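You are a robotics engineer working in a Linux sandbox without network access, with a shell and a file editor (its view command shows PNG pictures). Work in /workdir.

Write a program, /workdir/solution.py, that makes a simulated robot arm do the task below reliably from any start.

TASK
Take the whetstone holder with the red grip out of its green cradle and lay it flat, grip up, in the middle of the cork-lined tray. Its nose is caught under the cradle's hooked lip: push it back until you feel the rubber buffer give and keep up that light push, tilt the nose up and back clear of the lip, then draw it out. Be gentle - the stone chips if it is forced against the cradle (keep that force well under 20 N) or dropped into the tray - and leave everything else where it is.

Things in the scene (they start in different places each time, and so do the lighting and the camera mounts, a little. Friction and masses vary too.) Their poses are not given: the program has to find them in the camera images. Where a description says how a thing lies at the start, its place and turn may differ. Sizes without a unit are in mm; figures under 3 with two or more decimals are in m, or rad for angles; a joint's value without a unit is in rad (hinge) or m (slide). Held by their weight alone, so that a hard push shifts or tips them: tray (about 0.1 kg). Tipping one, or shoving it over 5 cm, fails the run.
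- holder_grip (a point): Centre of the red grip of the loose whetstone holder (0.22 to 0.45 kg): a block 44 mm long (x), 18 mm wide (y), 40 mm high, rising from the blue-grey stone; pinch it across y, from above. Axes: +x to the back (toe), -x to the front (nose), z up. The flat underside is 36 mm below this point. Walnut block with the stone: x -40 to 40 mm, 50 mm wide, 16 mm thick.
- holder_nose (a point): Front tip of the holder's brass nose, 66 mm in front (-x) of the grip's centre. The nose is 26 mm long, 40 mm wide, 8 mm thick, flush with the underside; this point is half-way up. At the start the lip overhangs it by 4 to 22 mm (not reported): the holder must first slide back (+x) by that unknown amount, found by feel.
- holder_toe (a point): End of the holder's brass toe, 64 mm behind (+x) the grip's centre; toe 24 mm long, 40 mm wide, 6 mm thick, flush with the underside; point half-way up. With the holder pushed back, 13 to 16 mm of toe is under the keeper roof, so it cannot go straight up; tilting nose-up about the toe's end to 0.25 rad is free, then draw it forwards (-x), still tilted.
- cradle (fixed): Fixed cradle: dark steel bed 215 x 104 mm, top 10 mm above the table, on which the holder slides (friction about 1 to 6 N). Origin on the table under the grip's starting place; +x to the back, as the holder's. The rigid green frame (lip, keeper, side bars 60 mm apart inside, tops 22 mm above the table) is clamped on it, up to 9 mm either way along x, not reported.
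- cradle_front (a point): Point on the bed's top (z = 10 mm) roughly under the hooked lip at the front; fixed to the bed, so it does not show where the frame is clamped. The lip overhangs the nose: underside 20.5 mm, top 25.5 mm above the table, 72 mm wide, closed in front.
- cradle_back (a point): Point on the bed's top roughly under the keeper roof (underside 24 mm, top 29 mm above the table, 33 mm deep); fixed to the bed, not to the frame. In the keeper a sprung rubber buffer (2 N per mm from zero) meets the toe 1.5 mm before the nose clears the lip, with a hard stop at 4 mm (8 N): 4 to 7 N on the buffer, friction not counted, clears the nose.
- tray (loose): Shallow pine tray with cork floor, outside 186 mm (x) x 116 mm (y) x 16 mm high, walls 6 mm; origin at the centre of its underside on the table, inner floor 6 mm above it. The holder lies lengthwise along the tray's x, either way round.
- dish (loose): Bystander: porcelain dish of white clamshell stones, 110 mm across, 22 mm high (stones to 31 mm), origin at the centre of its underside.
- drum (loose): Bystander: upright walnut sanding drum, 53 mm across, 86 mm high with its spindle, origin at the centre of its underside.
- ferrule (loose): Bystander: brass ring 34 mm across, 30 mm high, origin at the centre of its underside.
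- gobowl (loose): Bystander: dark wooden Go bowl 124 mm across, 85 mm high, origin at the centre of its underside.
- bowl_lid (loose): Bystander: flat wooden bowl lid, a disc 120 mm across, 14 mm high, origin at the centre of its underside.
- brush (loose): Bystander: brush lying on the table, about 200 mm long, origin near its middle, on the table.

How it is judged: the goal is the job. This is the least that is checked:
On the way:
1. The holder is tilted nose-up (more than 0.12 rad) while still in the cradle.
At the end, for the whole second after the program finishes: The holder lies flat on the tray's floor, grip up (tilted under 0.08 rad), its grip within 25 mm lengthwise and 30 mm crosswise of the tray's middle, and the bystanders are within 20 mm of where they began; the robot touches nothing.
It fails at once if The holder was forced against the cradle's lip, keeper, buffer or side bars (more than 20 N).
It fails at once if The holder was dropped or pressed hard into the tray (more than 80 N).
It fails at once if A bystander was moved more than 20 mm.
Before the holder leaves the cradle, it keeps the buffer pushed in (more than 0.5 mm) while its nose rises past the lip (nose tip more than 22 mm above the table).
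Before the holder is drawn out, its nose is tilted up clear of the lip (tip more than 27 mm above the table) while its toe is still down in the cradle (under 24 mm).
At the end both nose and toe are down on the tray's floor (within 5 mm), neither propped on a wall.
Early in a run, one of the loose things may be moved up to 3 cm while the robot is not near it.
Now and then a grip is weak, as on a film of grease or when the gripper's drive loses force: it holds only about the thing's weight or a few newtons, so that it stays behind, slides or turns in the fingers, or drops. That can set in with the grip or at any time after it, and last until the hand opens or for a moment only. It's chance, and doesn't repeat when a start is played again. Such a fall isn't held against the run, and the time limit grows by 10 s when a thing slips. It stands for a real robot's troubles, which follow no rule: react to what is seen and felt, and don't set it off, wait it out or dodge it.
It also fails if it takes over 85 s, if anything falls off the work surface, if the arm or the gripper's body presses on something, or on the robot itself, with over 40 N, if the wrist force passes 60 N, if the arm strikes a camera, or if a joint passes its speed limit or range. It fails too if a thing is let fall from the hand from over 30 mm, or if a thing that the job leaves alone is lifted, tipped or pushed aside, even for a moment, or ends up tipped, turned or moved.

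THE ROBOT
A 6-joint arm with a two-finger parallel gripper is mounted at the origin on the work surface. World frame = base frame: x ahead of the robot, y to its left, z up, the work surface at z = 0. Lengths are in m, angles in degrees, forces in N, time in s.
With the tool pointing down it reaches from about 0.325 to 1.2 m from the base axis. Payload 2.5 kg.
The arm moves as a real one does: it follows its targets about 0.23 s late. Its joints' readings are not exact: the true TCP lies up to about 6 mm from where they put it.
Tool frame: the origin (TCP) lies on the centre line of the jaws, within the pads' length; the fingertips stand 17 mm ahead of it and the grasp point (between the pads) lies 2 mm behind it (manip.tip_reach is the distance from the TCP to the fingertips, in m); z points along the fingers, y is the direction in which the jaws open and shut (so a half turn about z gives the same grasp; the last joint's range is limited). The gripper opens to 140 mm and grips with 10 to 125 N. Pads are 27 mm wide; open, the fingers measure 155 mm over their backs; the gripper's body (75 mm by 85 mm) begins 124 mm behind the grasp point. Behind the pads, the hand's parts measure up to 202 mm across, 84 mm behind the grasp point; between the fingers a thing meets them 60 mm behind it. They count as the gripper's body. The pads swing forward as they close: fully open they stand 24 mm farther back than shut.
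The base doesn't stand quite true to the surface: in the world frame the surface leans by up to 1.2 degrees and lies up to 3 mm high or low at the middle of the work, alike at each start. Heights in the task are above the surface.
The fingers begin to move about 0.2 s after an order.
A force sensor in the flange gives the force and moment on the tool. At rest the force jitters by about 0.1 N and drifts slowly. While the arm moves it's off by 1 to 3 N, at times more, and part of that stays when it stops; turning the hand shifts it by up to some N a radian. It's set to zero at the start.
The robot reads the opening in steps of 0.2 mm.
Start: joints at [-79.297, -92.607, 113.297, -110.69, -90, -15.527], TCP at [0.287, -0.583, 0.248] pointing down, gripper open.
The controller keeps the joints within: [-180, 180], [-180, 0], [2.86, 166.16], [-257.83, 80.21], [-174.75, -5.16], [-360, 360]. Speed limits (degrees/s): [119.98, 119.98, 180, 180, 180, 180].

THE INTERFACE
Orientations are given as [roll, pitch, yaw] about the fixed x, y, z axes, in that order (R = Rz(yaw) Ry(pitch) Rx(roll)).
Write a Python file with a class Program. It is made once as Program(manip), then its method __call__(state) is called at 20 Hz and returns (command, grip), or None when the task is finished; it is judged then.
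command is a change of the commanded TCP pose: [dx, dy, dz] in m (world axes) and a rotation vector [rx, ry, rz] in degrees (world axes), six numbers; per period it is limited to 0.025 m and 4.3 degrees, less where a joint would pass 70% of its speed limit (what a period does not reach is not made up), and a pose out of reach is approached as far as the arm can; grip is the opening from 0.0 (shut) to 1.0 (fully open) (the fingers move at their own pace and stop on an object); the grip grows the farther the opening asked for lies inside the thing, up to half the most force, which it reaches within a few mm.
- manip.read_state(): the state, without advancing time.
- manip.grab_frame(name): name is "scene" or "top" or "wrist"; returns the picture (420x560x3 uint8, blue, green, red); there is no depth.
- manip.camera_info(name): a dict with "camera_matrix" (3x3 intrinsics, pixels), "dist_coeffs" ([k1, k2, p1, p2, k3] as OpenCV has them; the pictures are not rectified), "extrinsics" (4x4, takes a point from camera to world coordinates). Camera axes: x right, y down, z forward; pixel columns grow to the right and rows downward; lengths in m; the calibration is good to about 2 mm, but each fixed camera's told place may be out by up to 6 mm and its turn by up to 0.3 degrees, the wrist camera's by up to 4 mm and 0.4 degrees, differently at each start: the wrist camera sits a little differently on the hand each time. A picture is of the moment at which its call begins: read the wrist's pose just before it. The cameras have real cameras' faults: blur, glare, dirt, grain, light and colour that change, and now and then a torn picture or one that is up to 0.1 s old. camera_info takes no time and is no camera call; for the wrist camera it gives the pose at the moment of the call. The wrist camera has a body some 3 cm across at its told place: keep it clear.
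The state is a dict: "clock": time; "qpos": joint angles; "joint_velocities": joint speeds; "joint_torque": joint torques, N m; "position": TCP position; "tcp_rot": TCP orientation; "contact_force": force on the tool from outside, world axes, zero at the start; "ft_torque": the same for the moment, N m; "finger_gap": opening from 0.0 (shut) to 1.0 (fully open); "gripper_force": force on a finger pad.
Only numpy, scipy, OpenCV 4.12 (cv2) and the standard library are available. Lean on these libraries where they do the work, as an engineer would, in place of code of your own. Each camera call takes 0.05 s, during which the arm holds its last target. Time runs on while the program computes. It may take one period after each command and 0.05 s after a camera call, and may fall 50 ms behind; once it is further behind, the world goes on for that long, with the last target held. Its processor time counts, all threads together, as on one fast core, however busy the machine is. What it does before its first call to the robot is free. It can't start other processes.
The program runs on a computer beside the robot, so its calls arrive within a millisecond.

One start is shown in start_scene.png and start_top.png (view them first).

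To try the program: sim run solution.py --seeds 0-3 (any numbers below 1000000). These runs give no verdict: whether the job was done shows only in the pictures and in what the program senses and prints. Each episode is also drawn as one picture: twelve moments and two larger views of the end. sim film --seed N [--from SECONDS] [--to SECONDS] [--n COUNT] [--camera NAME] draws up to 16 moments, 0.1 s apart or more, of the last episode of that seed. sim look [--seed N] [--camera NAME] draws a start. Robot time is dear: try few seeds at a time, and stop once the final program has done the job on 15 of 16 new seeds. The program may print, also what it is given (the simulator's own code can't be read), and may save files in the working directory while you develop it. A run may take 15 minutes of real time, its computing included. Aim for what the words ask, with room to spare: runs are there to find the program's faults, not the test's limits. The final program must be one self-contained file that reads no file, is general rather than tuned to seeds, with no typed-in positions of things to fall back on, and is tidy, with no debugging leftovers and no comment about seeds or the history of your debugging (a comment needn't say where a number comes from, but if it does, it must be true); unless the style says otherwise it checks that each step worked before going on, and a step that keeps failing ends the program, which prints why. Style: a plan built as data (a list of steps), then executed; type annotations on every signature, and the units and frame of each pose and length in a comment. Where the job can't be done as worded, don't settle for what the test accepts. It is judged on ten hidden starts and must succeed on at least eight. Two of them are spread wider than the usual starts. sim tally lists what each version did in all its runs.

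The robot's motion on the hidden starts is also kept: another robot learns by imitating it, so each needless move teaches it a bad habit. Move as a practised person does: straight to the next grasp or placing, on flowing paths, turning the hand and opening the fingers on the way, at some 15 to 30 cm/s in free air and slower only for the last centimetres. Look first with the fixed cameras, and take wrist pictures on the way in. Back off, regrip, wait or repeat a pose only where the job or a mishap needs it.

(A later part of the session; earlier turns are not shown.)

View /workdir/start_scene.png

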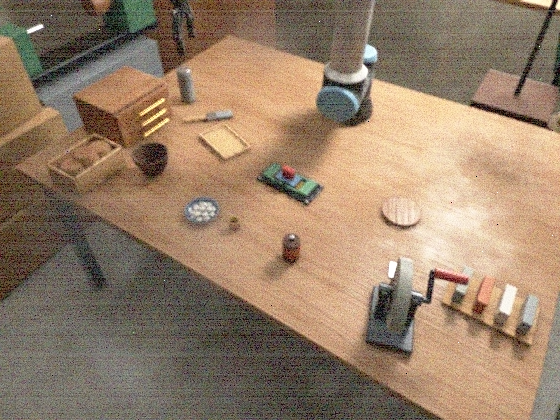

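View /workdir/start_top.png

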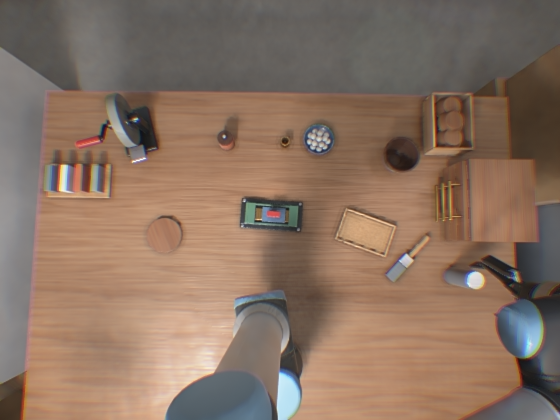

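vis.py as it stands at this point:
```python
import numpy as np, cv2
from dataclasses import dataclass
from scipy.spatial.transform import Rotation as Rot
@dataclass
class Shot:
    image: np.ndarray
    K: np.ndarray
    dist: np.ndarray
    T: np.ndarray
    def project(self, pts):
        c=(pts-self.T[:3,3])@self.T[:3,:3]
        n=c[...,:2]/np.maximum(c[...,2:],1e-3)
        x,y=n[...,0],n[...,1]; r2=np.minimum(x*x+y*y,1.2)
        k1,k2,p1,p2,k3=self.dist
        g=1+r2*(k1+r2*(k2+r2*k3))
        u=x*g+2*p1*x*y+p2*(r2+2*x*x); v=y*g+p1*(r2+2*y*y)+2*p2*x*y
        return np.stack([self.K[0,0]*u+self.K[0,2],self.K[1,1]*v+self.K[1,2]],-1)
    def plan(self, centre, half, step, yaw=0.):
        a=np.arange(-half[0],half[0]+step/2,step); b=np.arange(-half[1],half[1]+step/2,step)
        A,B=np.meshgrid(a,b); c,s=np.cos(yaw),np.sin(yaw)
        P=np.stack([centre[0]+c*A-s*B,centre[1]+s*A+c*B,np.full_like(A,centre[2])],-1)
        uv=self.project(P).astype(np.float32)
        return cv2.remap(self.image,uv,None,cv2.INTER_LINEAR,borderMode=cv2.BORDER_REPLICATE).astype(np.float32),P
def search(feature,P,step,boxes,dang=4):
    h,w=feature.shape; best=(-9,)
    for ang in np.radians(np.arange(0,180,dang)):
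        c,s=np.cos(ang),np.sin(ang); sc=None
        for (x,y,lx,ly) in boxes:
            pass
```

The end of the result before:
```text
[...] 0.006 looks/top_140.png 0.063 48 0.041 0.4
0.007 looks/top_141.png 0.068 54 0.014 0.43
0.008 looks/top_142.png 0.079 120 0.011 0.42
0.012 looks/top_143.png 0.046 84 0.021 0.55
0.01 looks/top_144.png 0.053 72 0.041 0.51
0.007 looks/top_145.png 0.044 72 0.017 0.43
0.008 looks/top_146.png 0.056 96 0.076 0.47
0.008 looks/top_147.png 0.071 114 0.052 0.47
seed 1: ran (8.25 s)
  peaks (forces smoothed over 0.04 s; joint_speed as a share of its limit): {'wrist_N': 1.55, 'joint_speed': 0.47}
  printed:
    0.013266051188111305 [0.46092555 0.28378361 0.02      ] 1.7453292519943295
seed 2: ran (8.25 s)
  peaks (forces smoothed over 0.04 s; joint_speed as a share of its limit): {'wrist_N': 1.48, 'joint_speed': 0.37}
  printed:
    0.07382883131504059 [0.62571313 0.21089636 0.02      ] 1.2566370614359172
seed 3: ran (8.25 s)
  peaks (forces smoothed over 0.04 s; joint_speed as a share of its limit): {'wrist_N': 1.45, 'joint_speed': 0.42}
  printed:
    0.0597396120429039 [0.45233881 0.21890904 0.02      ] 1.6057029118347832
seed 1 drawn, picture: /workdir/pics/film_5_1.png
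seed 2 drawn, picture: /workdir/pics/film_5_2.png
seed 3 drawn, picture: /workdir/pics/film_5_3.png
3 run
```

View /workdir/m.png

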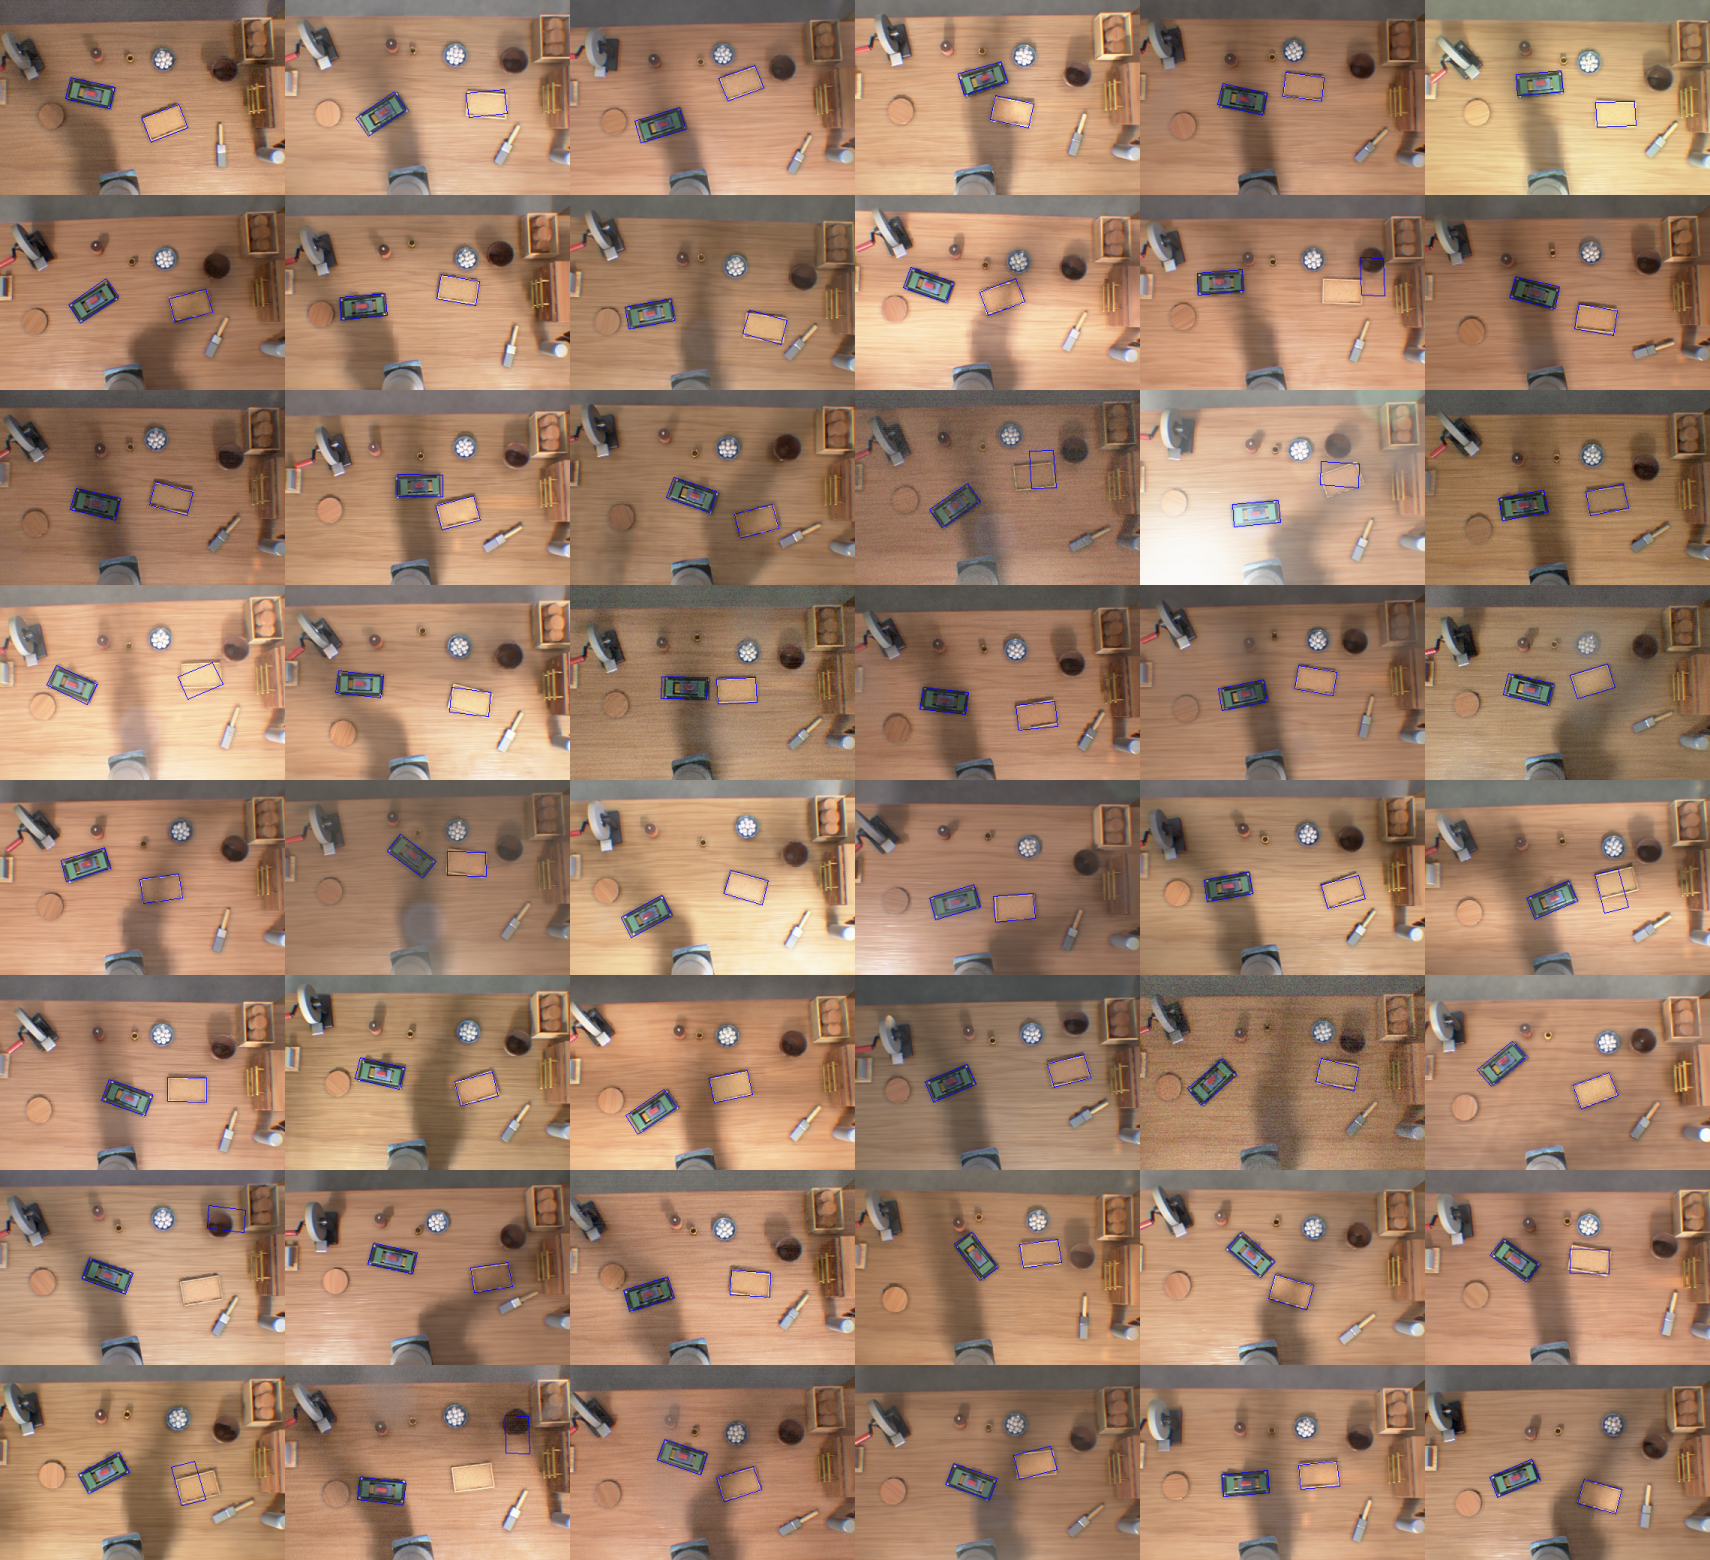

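```bash
cd /workdir; python3 -c "
import cv2,numpy as np,glob,pickle
F=sorted(glob.glob('d/a_*'))
o=[]
for f in F:
    sh,log,pa=pickle.load(open(f,'rb')); print(pa,[(i,n,round(s['position'][2],3)) for i,(n,s,_,_) in enumerate(sh)])
    o.append(np.vstack([sh[i][3] for i in (6,10,18,22)]))
cv2.imwrite('m.png',np.hstack(o))
np.set_printoptions(precision=4,suppress=True,linewidth=200)
for st,p in log[::3]: print(round(st['clock'],2),st['position'],p,st['contact_force'].round(2),st['ft_torque'].round(2),round(st['finger_gap'],3))
"
```

View /workdir/m.png

```text
(array([0.46092555, 0.28378361, 0.02      ]), np.float64(1.7453292519943295)) [(0, 'top', np.float64(0.248)), (1, 'scene', np.float64(0.248)), (2, 'wrist', np.float64(0.248)), (3, 'wrist', np.float64(0.246)), (4, 'wrist', np.float64(0.24)), (5, 'wrist', np.float64(0.233)), (6, 'wrist', np.float64(0.223)), (7, 'wrist', np.float64(0.212)), (8, 'wrist', np.float64(0.201)), (9, 'wrist', np.float64(0.191)), (10, 'wrist', np.float64(0.182)), (11, 'wrist', np.float64(0.175)), (12, 'wrist', np.float64(0.17)), (13, 'wrist', np.float64(0.164)), (14, 'wrist', np.float64(0.148)), (15, 'wrist', np.float64(0.127)), (16, 'wrist', np.float64(0.108)), (17, 'wrist', np.float64(0.096)), (18, 'wrist', np.float64(0.095)), (19, 'top', np.float64(0.095)), (20, 'scene', np.float64(0.095)), (21, 'wrist', np.float64(0.097)), (22, 'wrist', np.float64(0.103))]
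(array([0.45233881, 0.21890904, 0.02      ]), np.float64(1.6057029118347832)) [(0, 'top', np.float64(0.248)), (1, 'scene', np.float64(0.248)), (2, 'wrist', np.float64(0.248)), (3, 'wrist', np.float64(0.246)), (4, 'wrist', np.float64(0.24)), (5, 'wrist', np.float64(0.233)), (6, 'wrist', np.float64(0.223)), (7, 'wrist', np.float64(0.212)), (8, 'wrist', np.float64(0.201)), (9, 'wrist', np.float64(0.191)), (10, 'wrist', np.float64(0.182)), (11, 'wrist', np.float64(0.175)), (12, 'wrist', np.float64(0.17)), (13, 'wrist', np.float64(0.164)), (14, 'wrist', np.float64(0.148)), (15, 'wrist', np.float64(0.127)), (16, 'wrist', np.float64(0.108)), (17, 'wrist', np.float64(0.096)), (18, 'wrist', np.float64(0.095)), (19, 'top', np.float64(0.095)), (20, 'scene', np.float64(0.095)), (21, 'wrist', np.float64(0.097)), (22, 'wrist', np.float64(0.103))]
(array([0.62571313, 0.21089636, 0.02      ]), np.float64(1.2566370614359172)) [(0, 'top', np.float64(0.248)), (1, 'scene', np.float64(0.248)), (2, 'wrist', np.float64(0.248)), (3, 'wrist', np.float64(0.246)), (4, 'wrist', np.float64(0.24)), (5, 'wrist', np.float64(0.232)), (6, 'wrist', np.float64(0.222)), (7, 'wrist', np.float64(0.212)), (8, 'wrist', np.float64(0.201)), (9, 'wrist', np.float64(0.191)), (10, 'wrist', np.float64(0.182)), (11, 'wrist', np.float64(0.175)), (12, 'wrist', np.float64(0.17)), (13, 'wrist', np.float64(0.164)), (14, 'wrist', np.float64(0.148)), (15, 'wrist', np.float64(0.127)), (16, 'wrist', np.float64(0.108)), (17, 'wrist', np.float64(0.096)), (18, 'wrist', np.float64(0.095)), (19, 'top', np.float64(0.095)), (20, 'scene', np.float64(0.095)), (21, 'wrist', np.float64(0.097)), (22, 'wrist', np.float64(0.103))]
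0.0 [ 0.2873 -0.5831  0.2482] [ 0.2875 -0.5825  0.2482] [0. 0. 0.] [-0.  0.  0.] 1.001
0.25 [ 0.2874 -0.5829  0.2482] [ 0.2911 -0.5742  0.2473] [ 0.29 -0.88  0.12] [-0.03  0.01  0.01] 1.001
0.45 [ 0.2898 -0.5771  0.2476] [ 0.2985 -0.5567  0.2456] [ 0.34 -0.2  -0.71] [ 0.02 -0.01  0.01] 0.752
0.6 [ 0.2939 -0.5677  0.2467] [ 0.3095 -0.531   0.2431] [-0.37 -0.95 -0.84] [-0.1   0.04  0.01] 0.483
0.8 [ 0.3049 -0.5424  0.2443] [ 0.3235 -0.4981  0.2398] [-0.16  0.28  1.17] [ 0.12 -0.07  0.01] 0.359
0.95 [ 0.3145 -0.5202  0.2422] [ 0.3402 -0.459   0.236 ] [-0.62 -0.81  1.01] [-0.12  0.06  0.  ] 0.359
1.15 [ 0.3331 -0.4775  0.238 ] [ 0.3591 -0.4147  0.2316] [ 0.12 -0.48  1.66] [ 0.18 -0.1   0.01] 0.359
1.3 [ 0.347  -0.4451  0.2349] [ 0.3798 -0.3661  0.2268] [-0.58 -3.42 -0.39] [-0.09  0.05  0.01] 0.359
1.5 [ 0.3712 -0.3897  0.2294] [ 0.4019 -0.3143  0.2217] [ 1.68 -0.4  -1.52] [ 0.26 -0.15  0.01] 0.359
1.65 [ 0.388  -0.3504  0.2255] [ 0.4249 -0.2601  0.2164] [-1.   -1.46 -0.07] [-0.09  0.04  0.  ] 0.359
1.85 [ 0.4156 -0.2871  0.2192] [ 0.4486 -0.2047  0.2109] [ 0.88  1.08 -1.19] [ 0.29 -0.17  0.02] 0.359
2.0 [ 0.4339 -0.2439  0.2149] [ 0.4723 -0.1489  0.2054] [-2.83 -0.13 -0.6 ] [-0.09  0.04  0.03] 0.359
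2.2 [ 0.4626 -0.1775  0.2082] [ 0.4958 -0.0938  0.2   ] [-0.16  2.07 -1.72] [ 0.3  -0.19  0.01] 0.359
2.35 [ 0.4811 -0.1334  0.2039] [ 0.5186 -0.0403  0.1947] [-0.67 -0.76  0.19] [-0.07  0.02  0.02] 0.359
2.55 [ 0.509  -0.0686  0.1976] [0.5403 0.0105 0.1897] [-1.35  0.02  0.81] [ 0.3  -0.16 -0.  ] 0.359
2.7 [ 0.5264 -0.0267  0.1935] [0.5605 0.0578 0.1851] [-1.66 -2.65 -0.04] [-0.03  0.02  0.03] 0.359
2.9 [0.5515 0.0323 0.1879] [0.5787 0.1005 0.1809] [-1.53  1.94 -1.12] [ 0.28 -0.16  0.02] 0.359
3.05 [0.5666 0.0688 0.1842] [0.5945 0.1376 0.1772] [-1.22 -3.55  0.42] [-0.    0.    0.05] 0.359
3.25 [0.587  0.1171 0.1795] [0.6075 0.1682 0.1742] [-1.19 -0.9   0.03] [ 0.22 -0.12  0.04] 0.359
3.4 [0.5985 0.1451 0.1767] [0.6173 0.1913 0.1719] [-1.15 -1.41  0.17] [ 0.03 -0.02  0.02] 0.359
3.6 [0.6123 0.178  0.1734] [0.6236 0.2058 0.1705] [-1.06 -1.1   0.61] [ 0.18 -0.08  0.04] 0.359
3.75 [0.6188 0.1941 0.1718] [0.6257 0.2109 0.17  ] [-2.37 -1.05  1.17] [ 0.08 -0.05  0.04] 0.359
3.9 [0.6232 0.2047 0.1706] [0.6257 0.2109 0.1654] [-1.31 -1.19  0.62] [ 0.1  -0.06  0.04] 0.359
4.1 [0.6253 0.2097 0.1677] [0.6257 0.2109 0.1538] [-0.59 -2.34  0.36] [ 0.05 -0.02  0.04] 0.359
4.3 [0.6258 0.2107 0.1584] [0.6257 0.2109 0.1381] [-0.31 -1.77 -0.18] [ 0.03 -0.02  0.03] 0.359
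4.45 [0.6259 0.2109 0.1484] [0.6257 0.2109 0.1214] [-1.   -0.22  0.63] [ 0.02 -0.01  0.02] 0.359
4.65 [0.6258 0.2109 0.1315] [0.6257 0.2109 0.1067] [-1.09 -2.84  0.82] [ 0.03 -0.01  0.04] 0.359
4.85 [0.6257 0.2109 0.1146] [0.6257 0.2109 0.0971] [-0.95 -1.25 -0.6 ] [ 0.01 -0.01  0.05] 0.359
5.05 [0.6257 0.2109 0.1021] [0.6257 0.2109 0.095 ] [-2.2  -1.74 -0.56] [ 0.02 -0.02  0.05] 0.359
5.2 [0.6256 0.2109 0.0972] [0.6257 0.2109 0.095 ] [-1.52 -1.47 -0.47] [ 0.02 -0.02  0.05] 0.359
5.4 [0.6257 0.2109 0.0954] [0.6257 0.2109 0.095 ] [-2.13 -1.43  0.62] [ 0.03 -0.    0.05] 0.359
5.55 [0.6257 0.2109 0.0951] [0.6257 0.2109 0.095 ] [-2.08 -1.81  0.46] [ 0.02 -0.02  0.04] 0.359
5.75 [0.6257 0.2109 0.095 ] [0.6257 0.2109 0.0951] [-2.07 -1.93  0.78] [ 0.02 -0.02  0.03] 0.359
6.0 [0.6257 0.2109 0.095 ] [0.6257 0.2109 0.096 ] [-1.91 -1.43  0.66] [ 0.03 -0.01  0.04] 0.359
6.15 [0.6257 0.2109 0.0954] [0.6257 0.2109 0.0978] [-1.75 -1.    0.54] [ 0.03 -0.01  0.02] 0.2
6.3 [0.6257 0.2109 0.0965] [0.6257 0.2109 0.1   ] [-0.3  -2.49 -0.31] [ 0.04 -0.01  0.04] 0.13
6.5 [0.6257 0.2109 0.0987] [0.6257 0.2109 0.1022] [-2.16 -2.4  -0.83] [ 0.03 -0.03  0.04] 0.13
6.65 [0.6257 0.2109 0.1005] [0.6257 0.2109 0.104 ] [-1.81 -1.7  -0.68] [ 0.02 -0.02  0.02] 0.13
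6.8 [0.6257 0.2109 0.1024] [0.6257 0.2109 0.1049] [-0.14 -1.67 -0.79] [ 0.02 -0.03  0.02] 0.13
```

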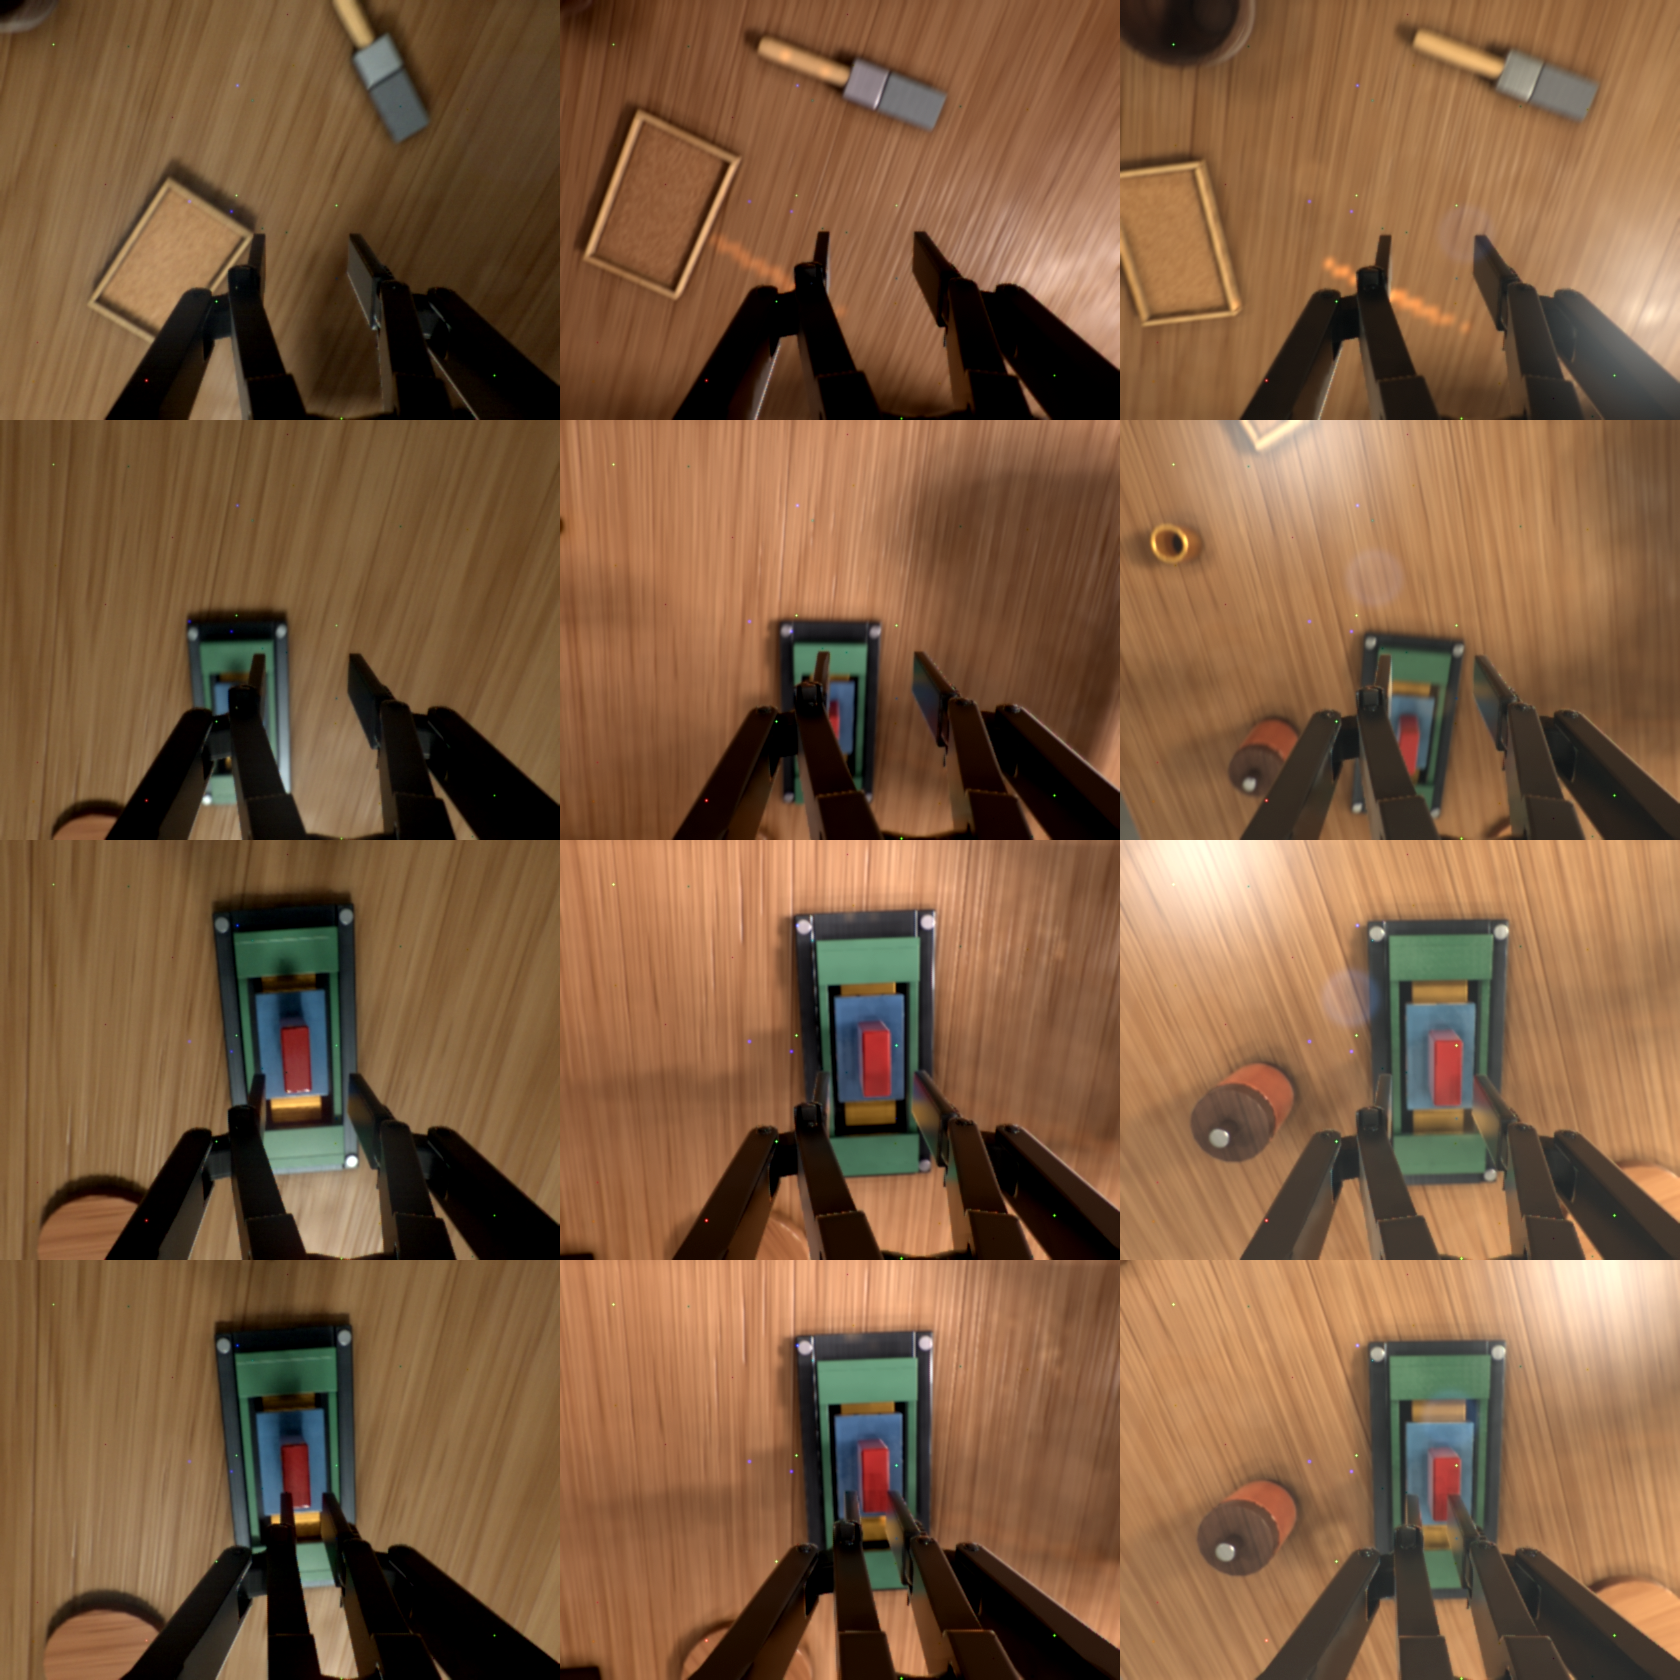

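```bash
cd /workdir; cat > t2.py <<'E'
from vis import *
import glob,pickle
o=[]
for f in sorted(glob.glob('d/a_*')):
    sh,log,(p,a)=pickle.load(open(f,'rb')); n,st,ci,im=sh[18]
    s=Shot(im,ci['camera_matrix'],ci['dist_coeffs'],ci['extrinsics'])
    pl,P=s.plan(np.r_[p[:2],.025],(.13,.06),.0002,a)
    pl=(255*(pl/255)**.7).astype(np.uint8)
    for x in range(-120,130,10):
        cv2.line(pl,(650+x*5,0),(650+x*5,15),(255,255,255)); cv2.putText(pl,str(x),(640+x*5,30),0,.4,(255,255,255))
    o.append(pl)
cv2.imwrite('m.png',np.vstack(o))
E
python3 t2.py
```

View /workdir/m.png

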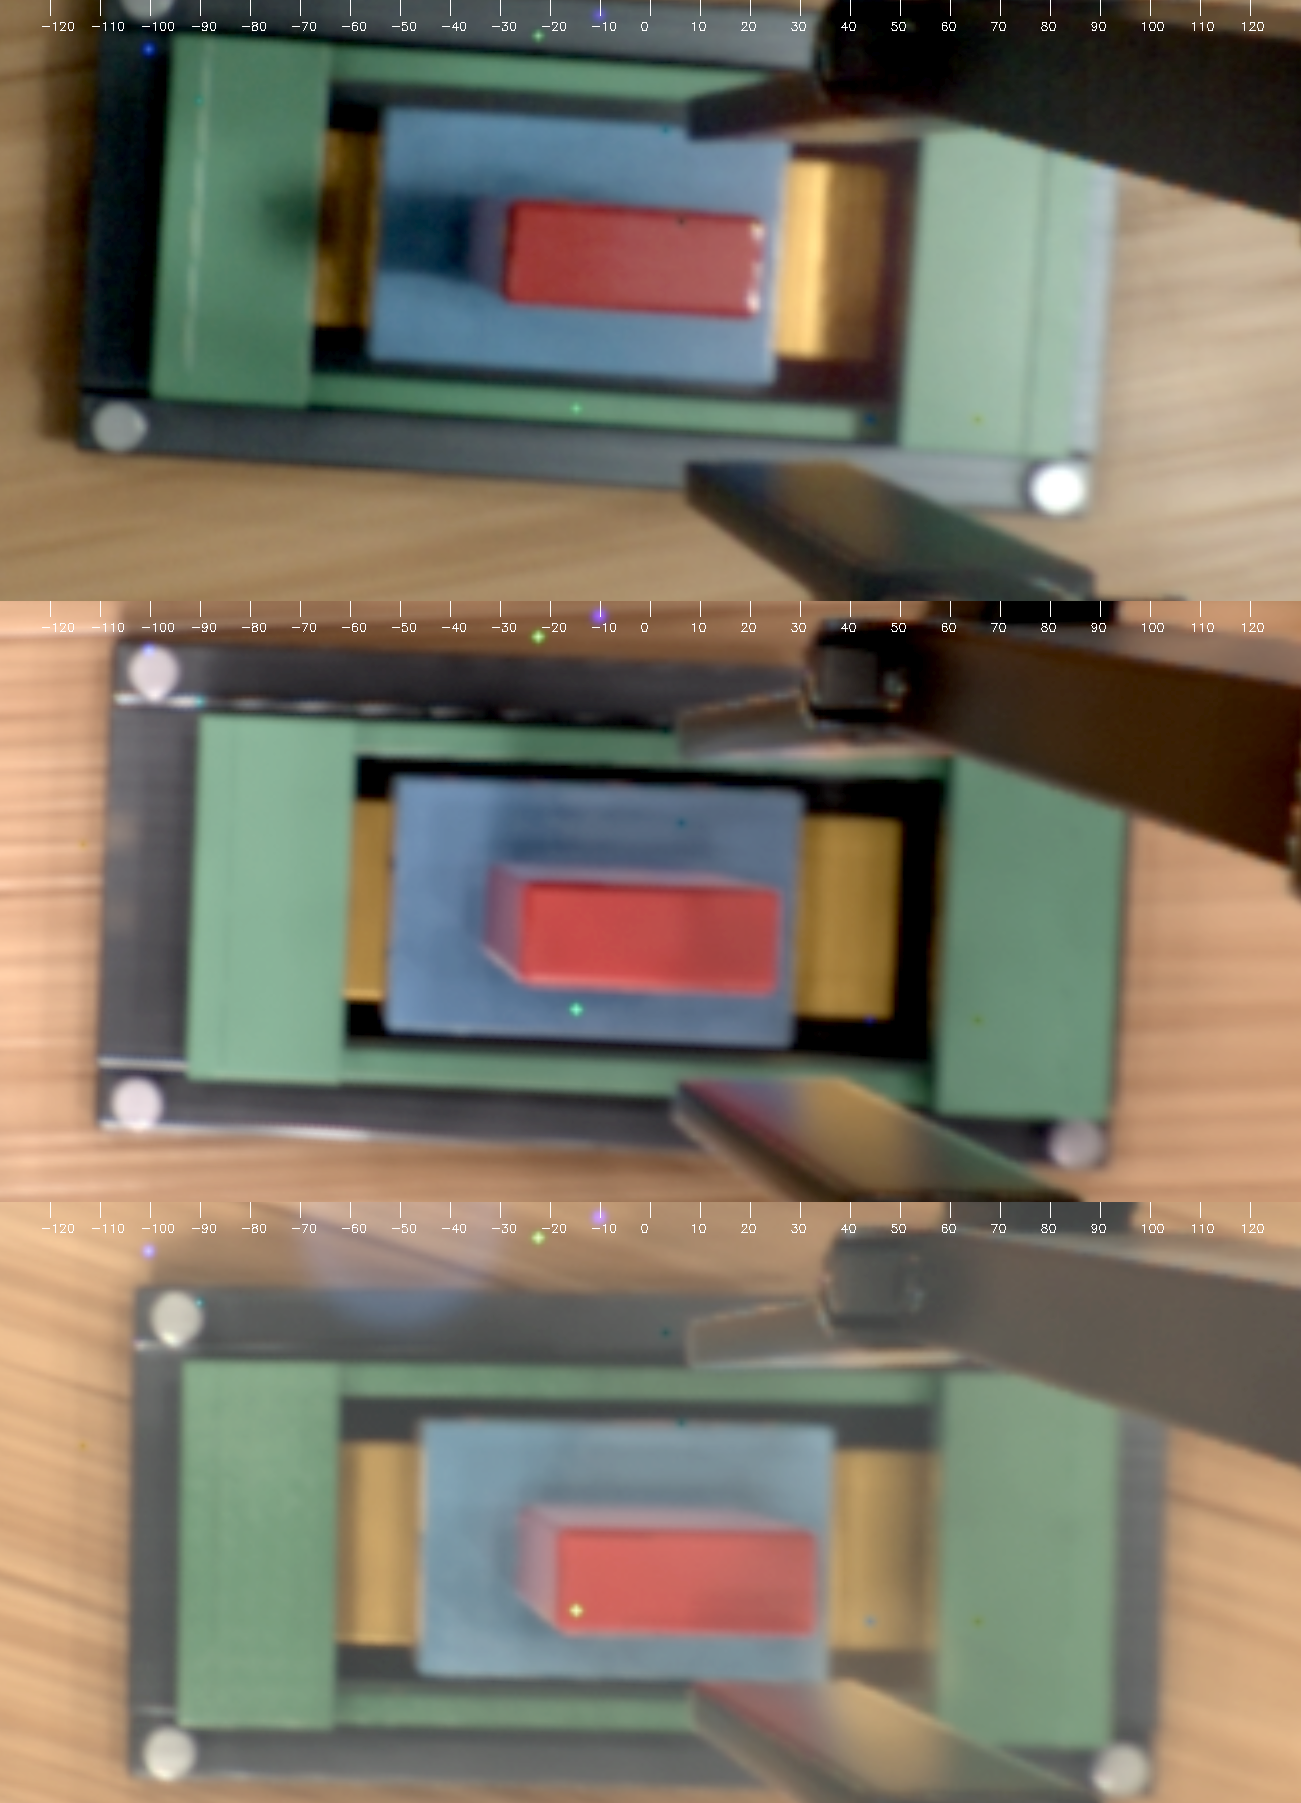

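```bash
cd /workdir; python3 -c "
import cv2,numpy as np,glob,pickle
o=[]
for f in sorted(glob.glob('d/a_*')):
    sh,log,pa=pickle.load(open(f,'rb'))
    o.append(np.vstack([sh[i][3] for i in (19,20,14,15)]))
cv2.imwrite('m.png',np.hstack(o))"
```

View /workdir/m.png

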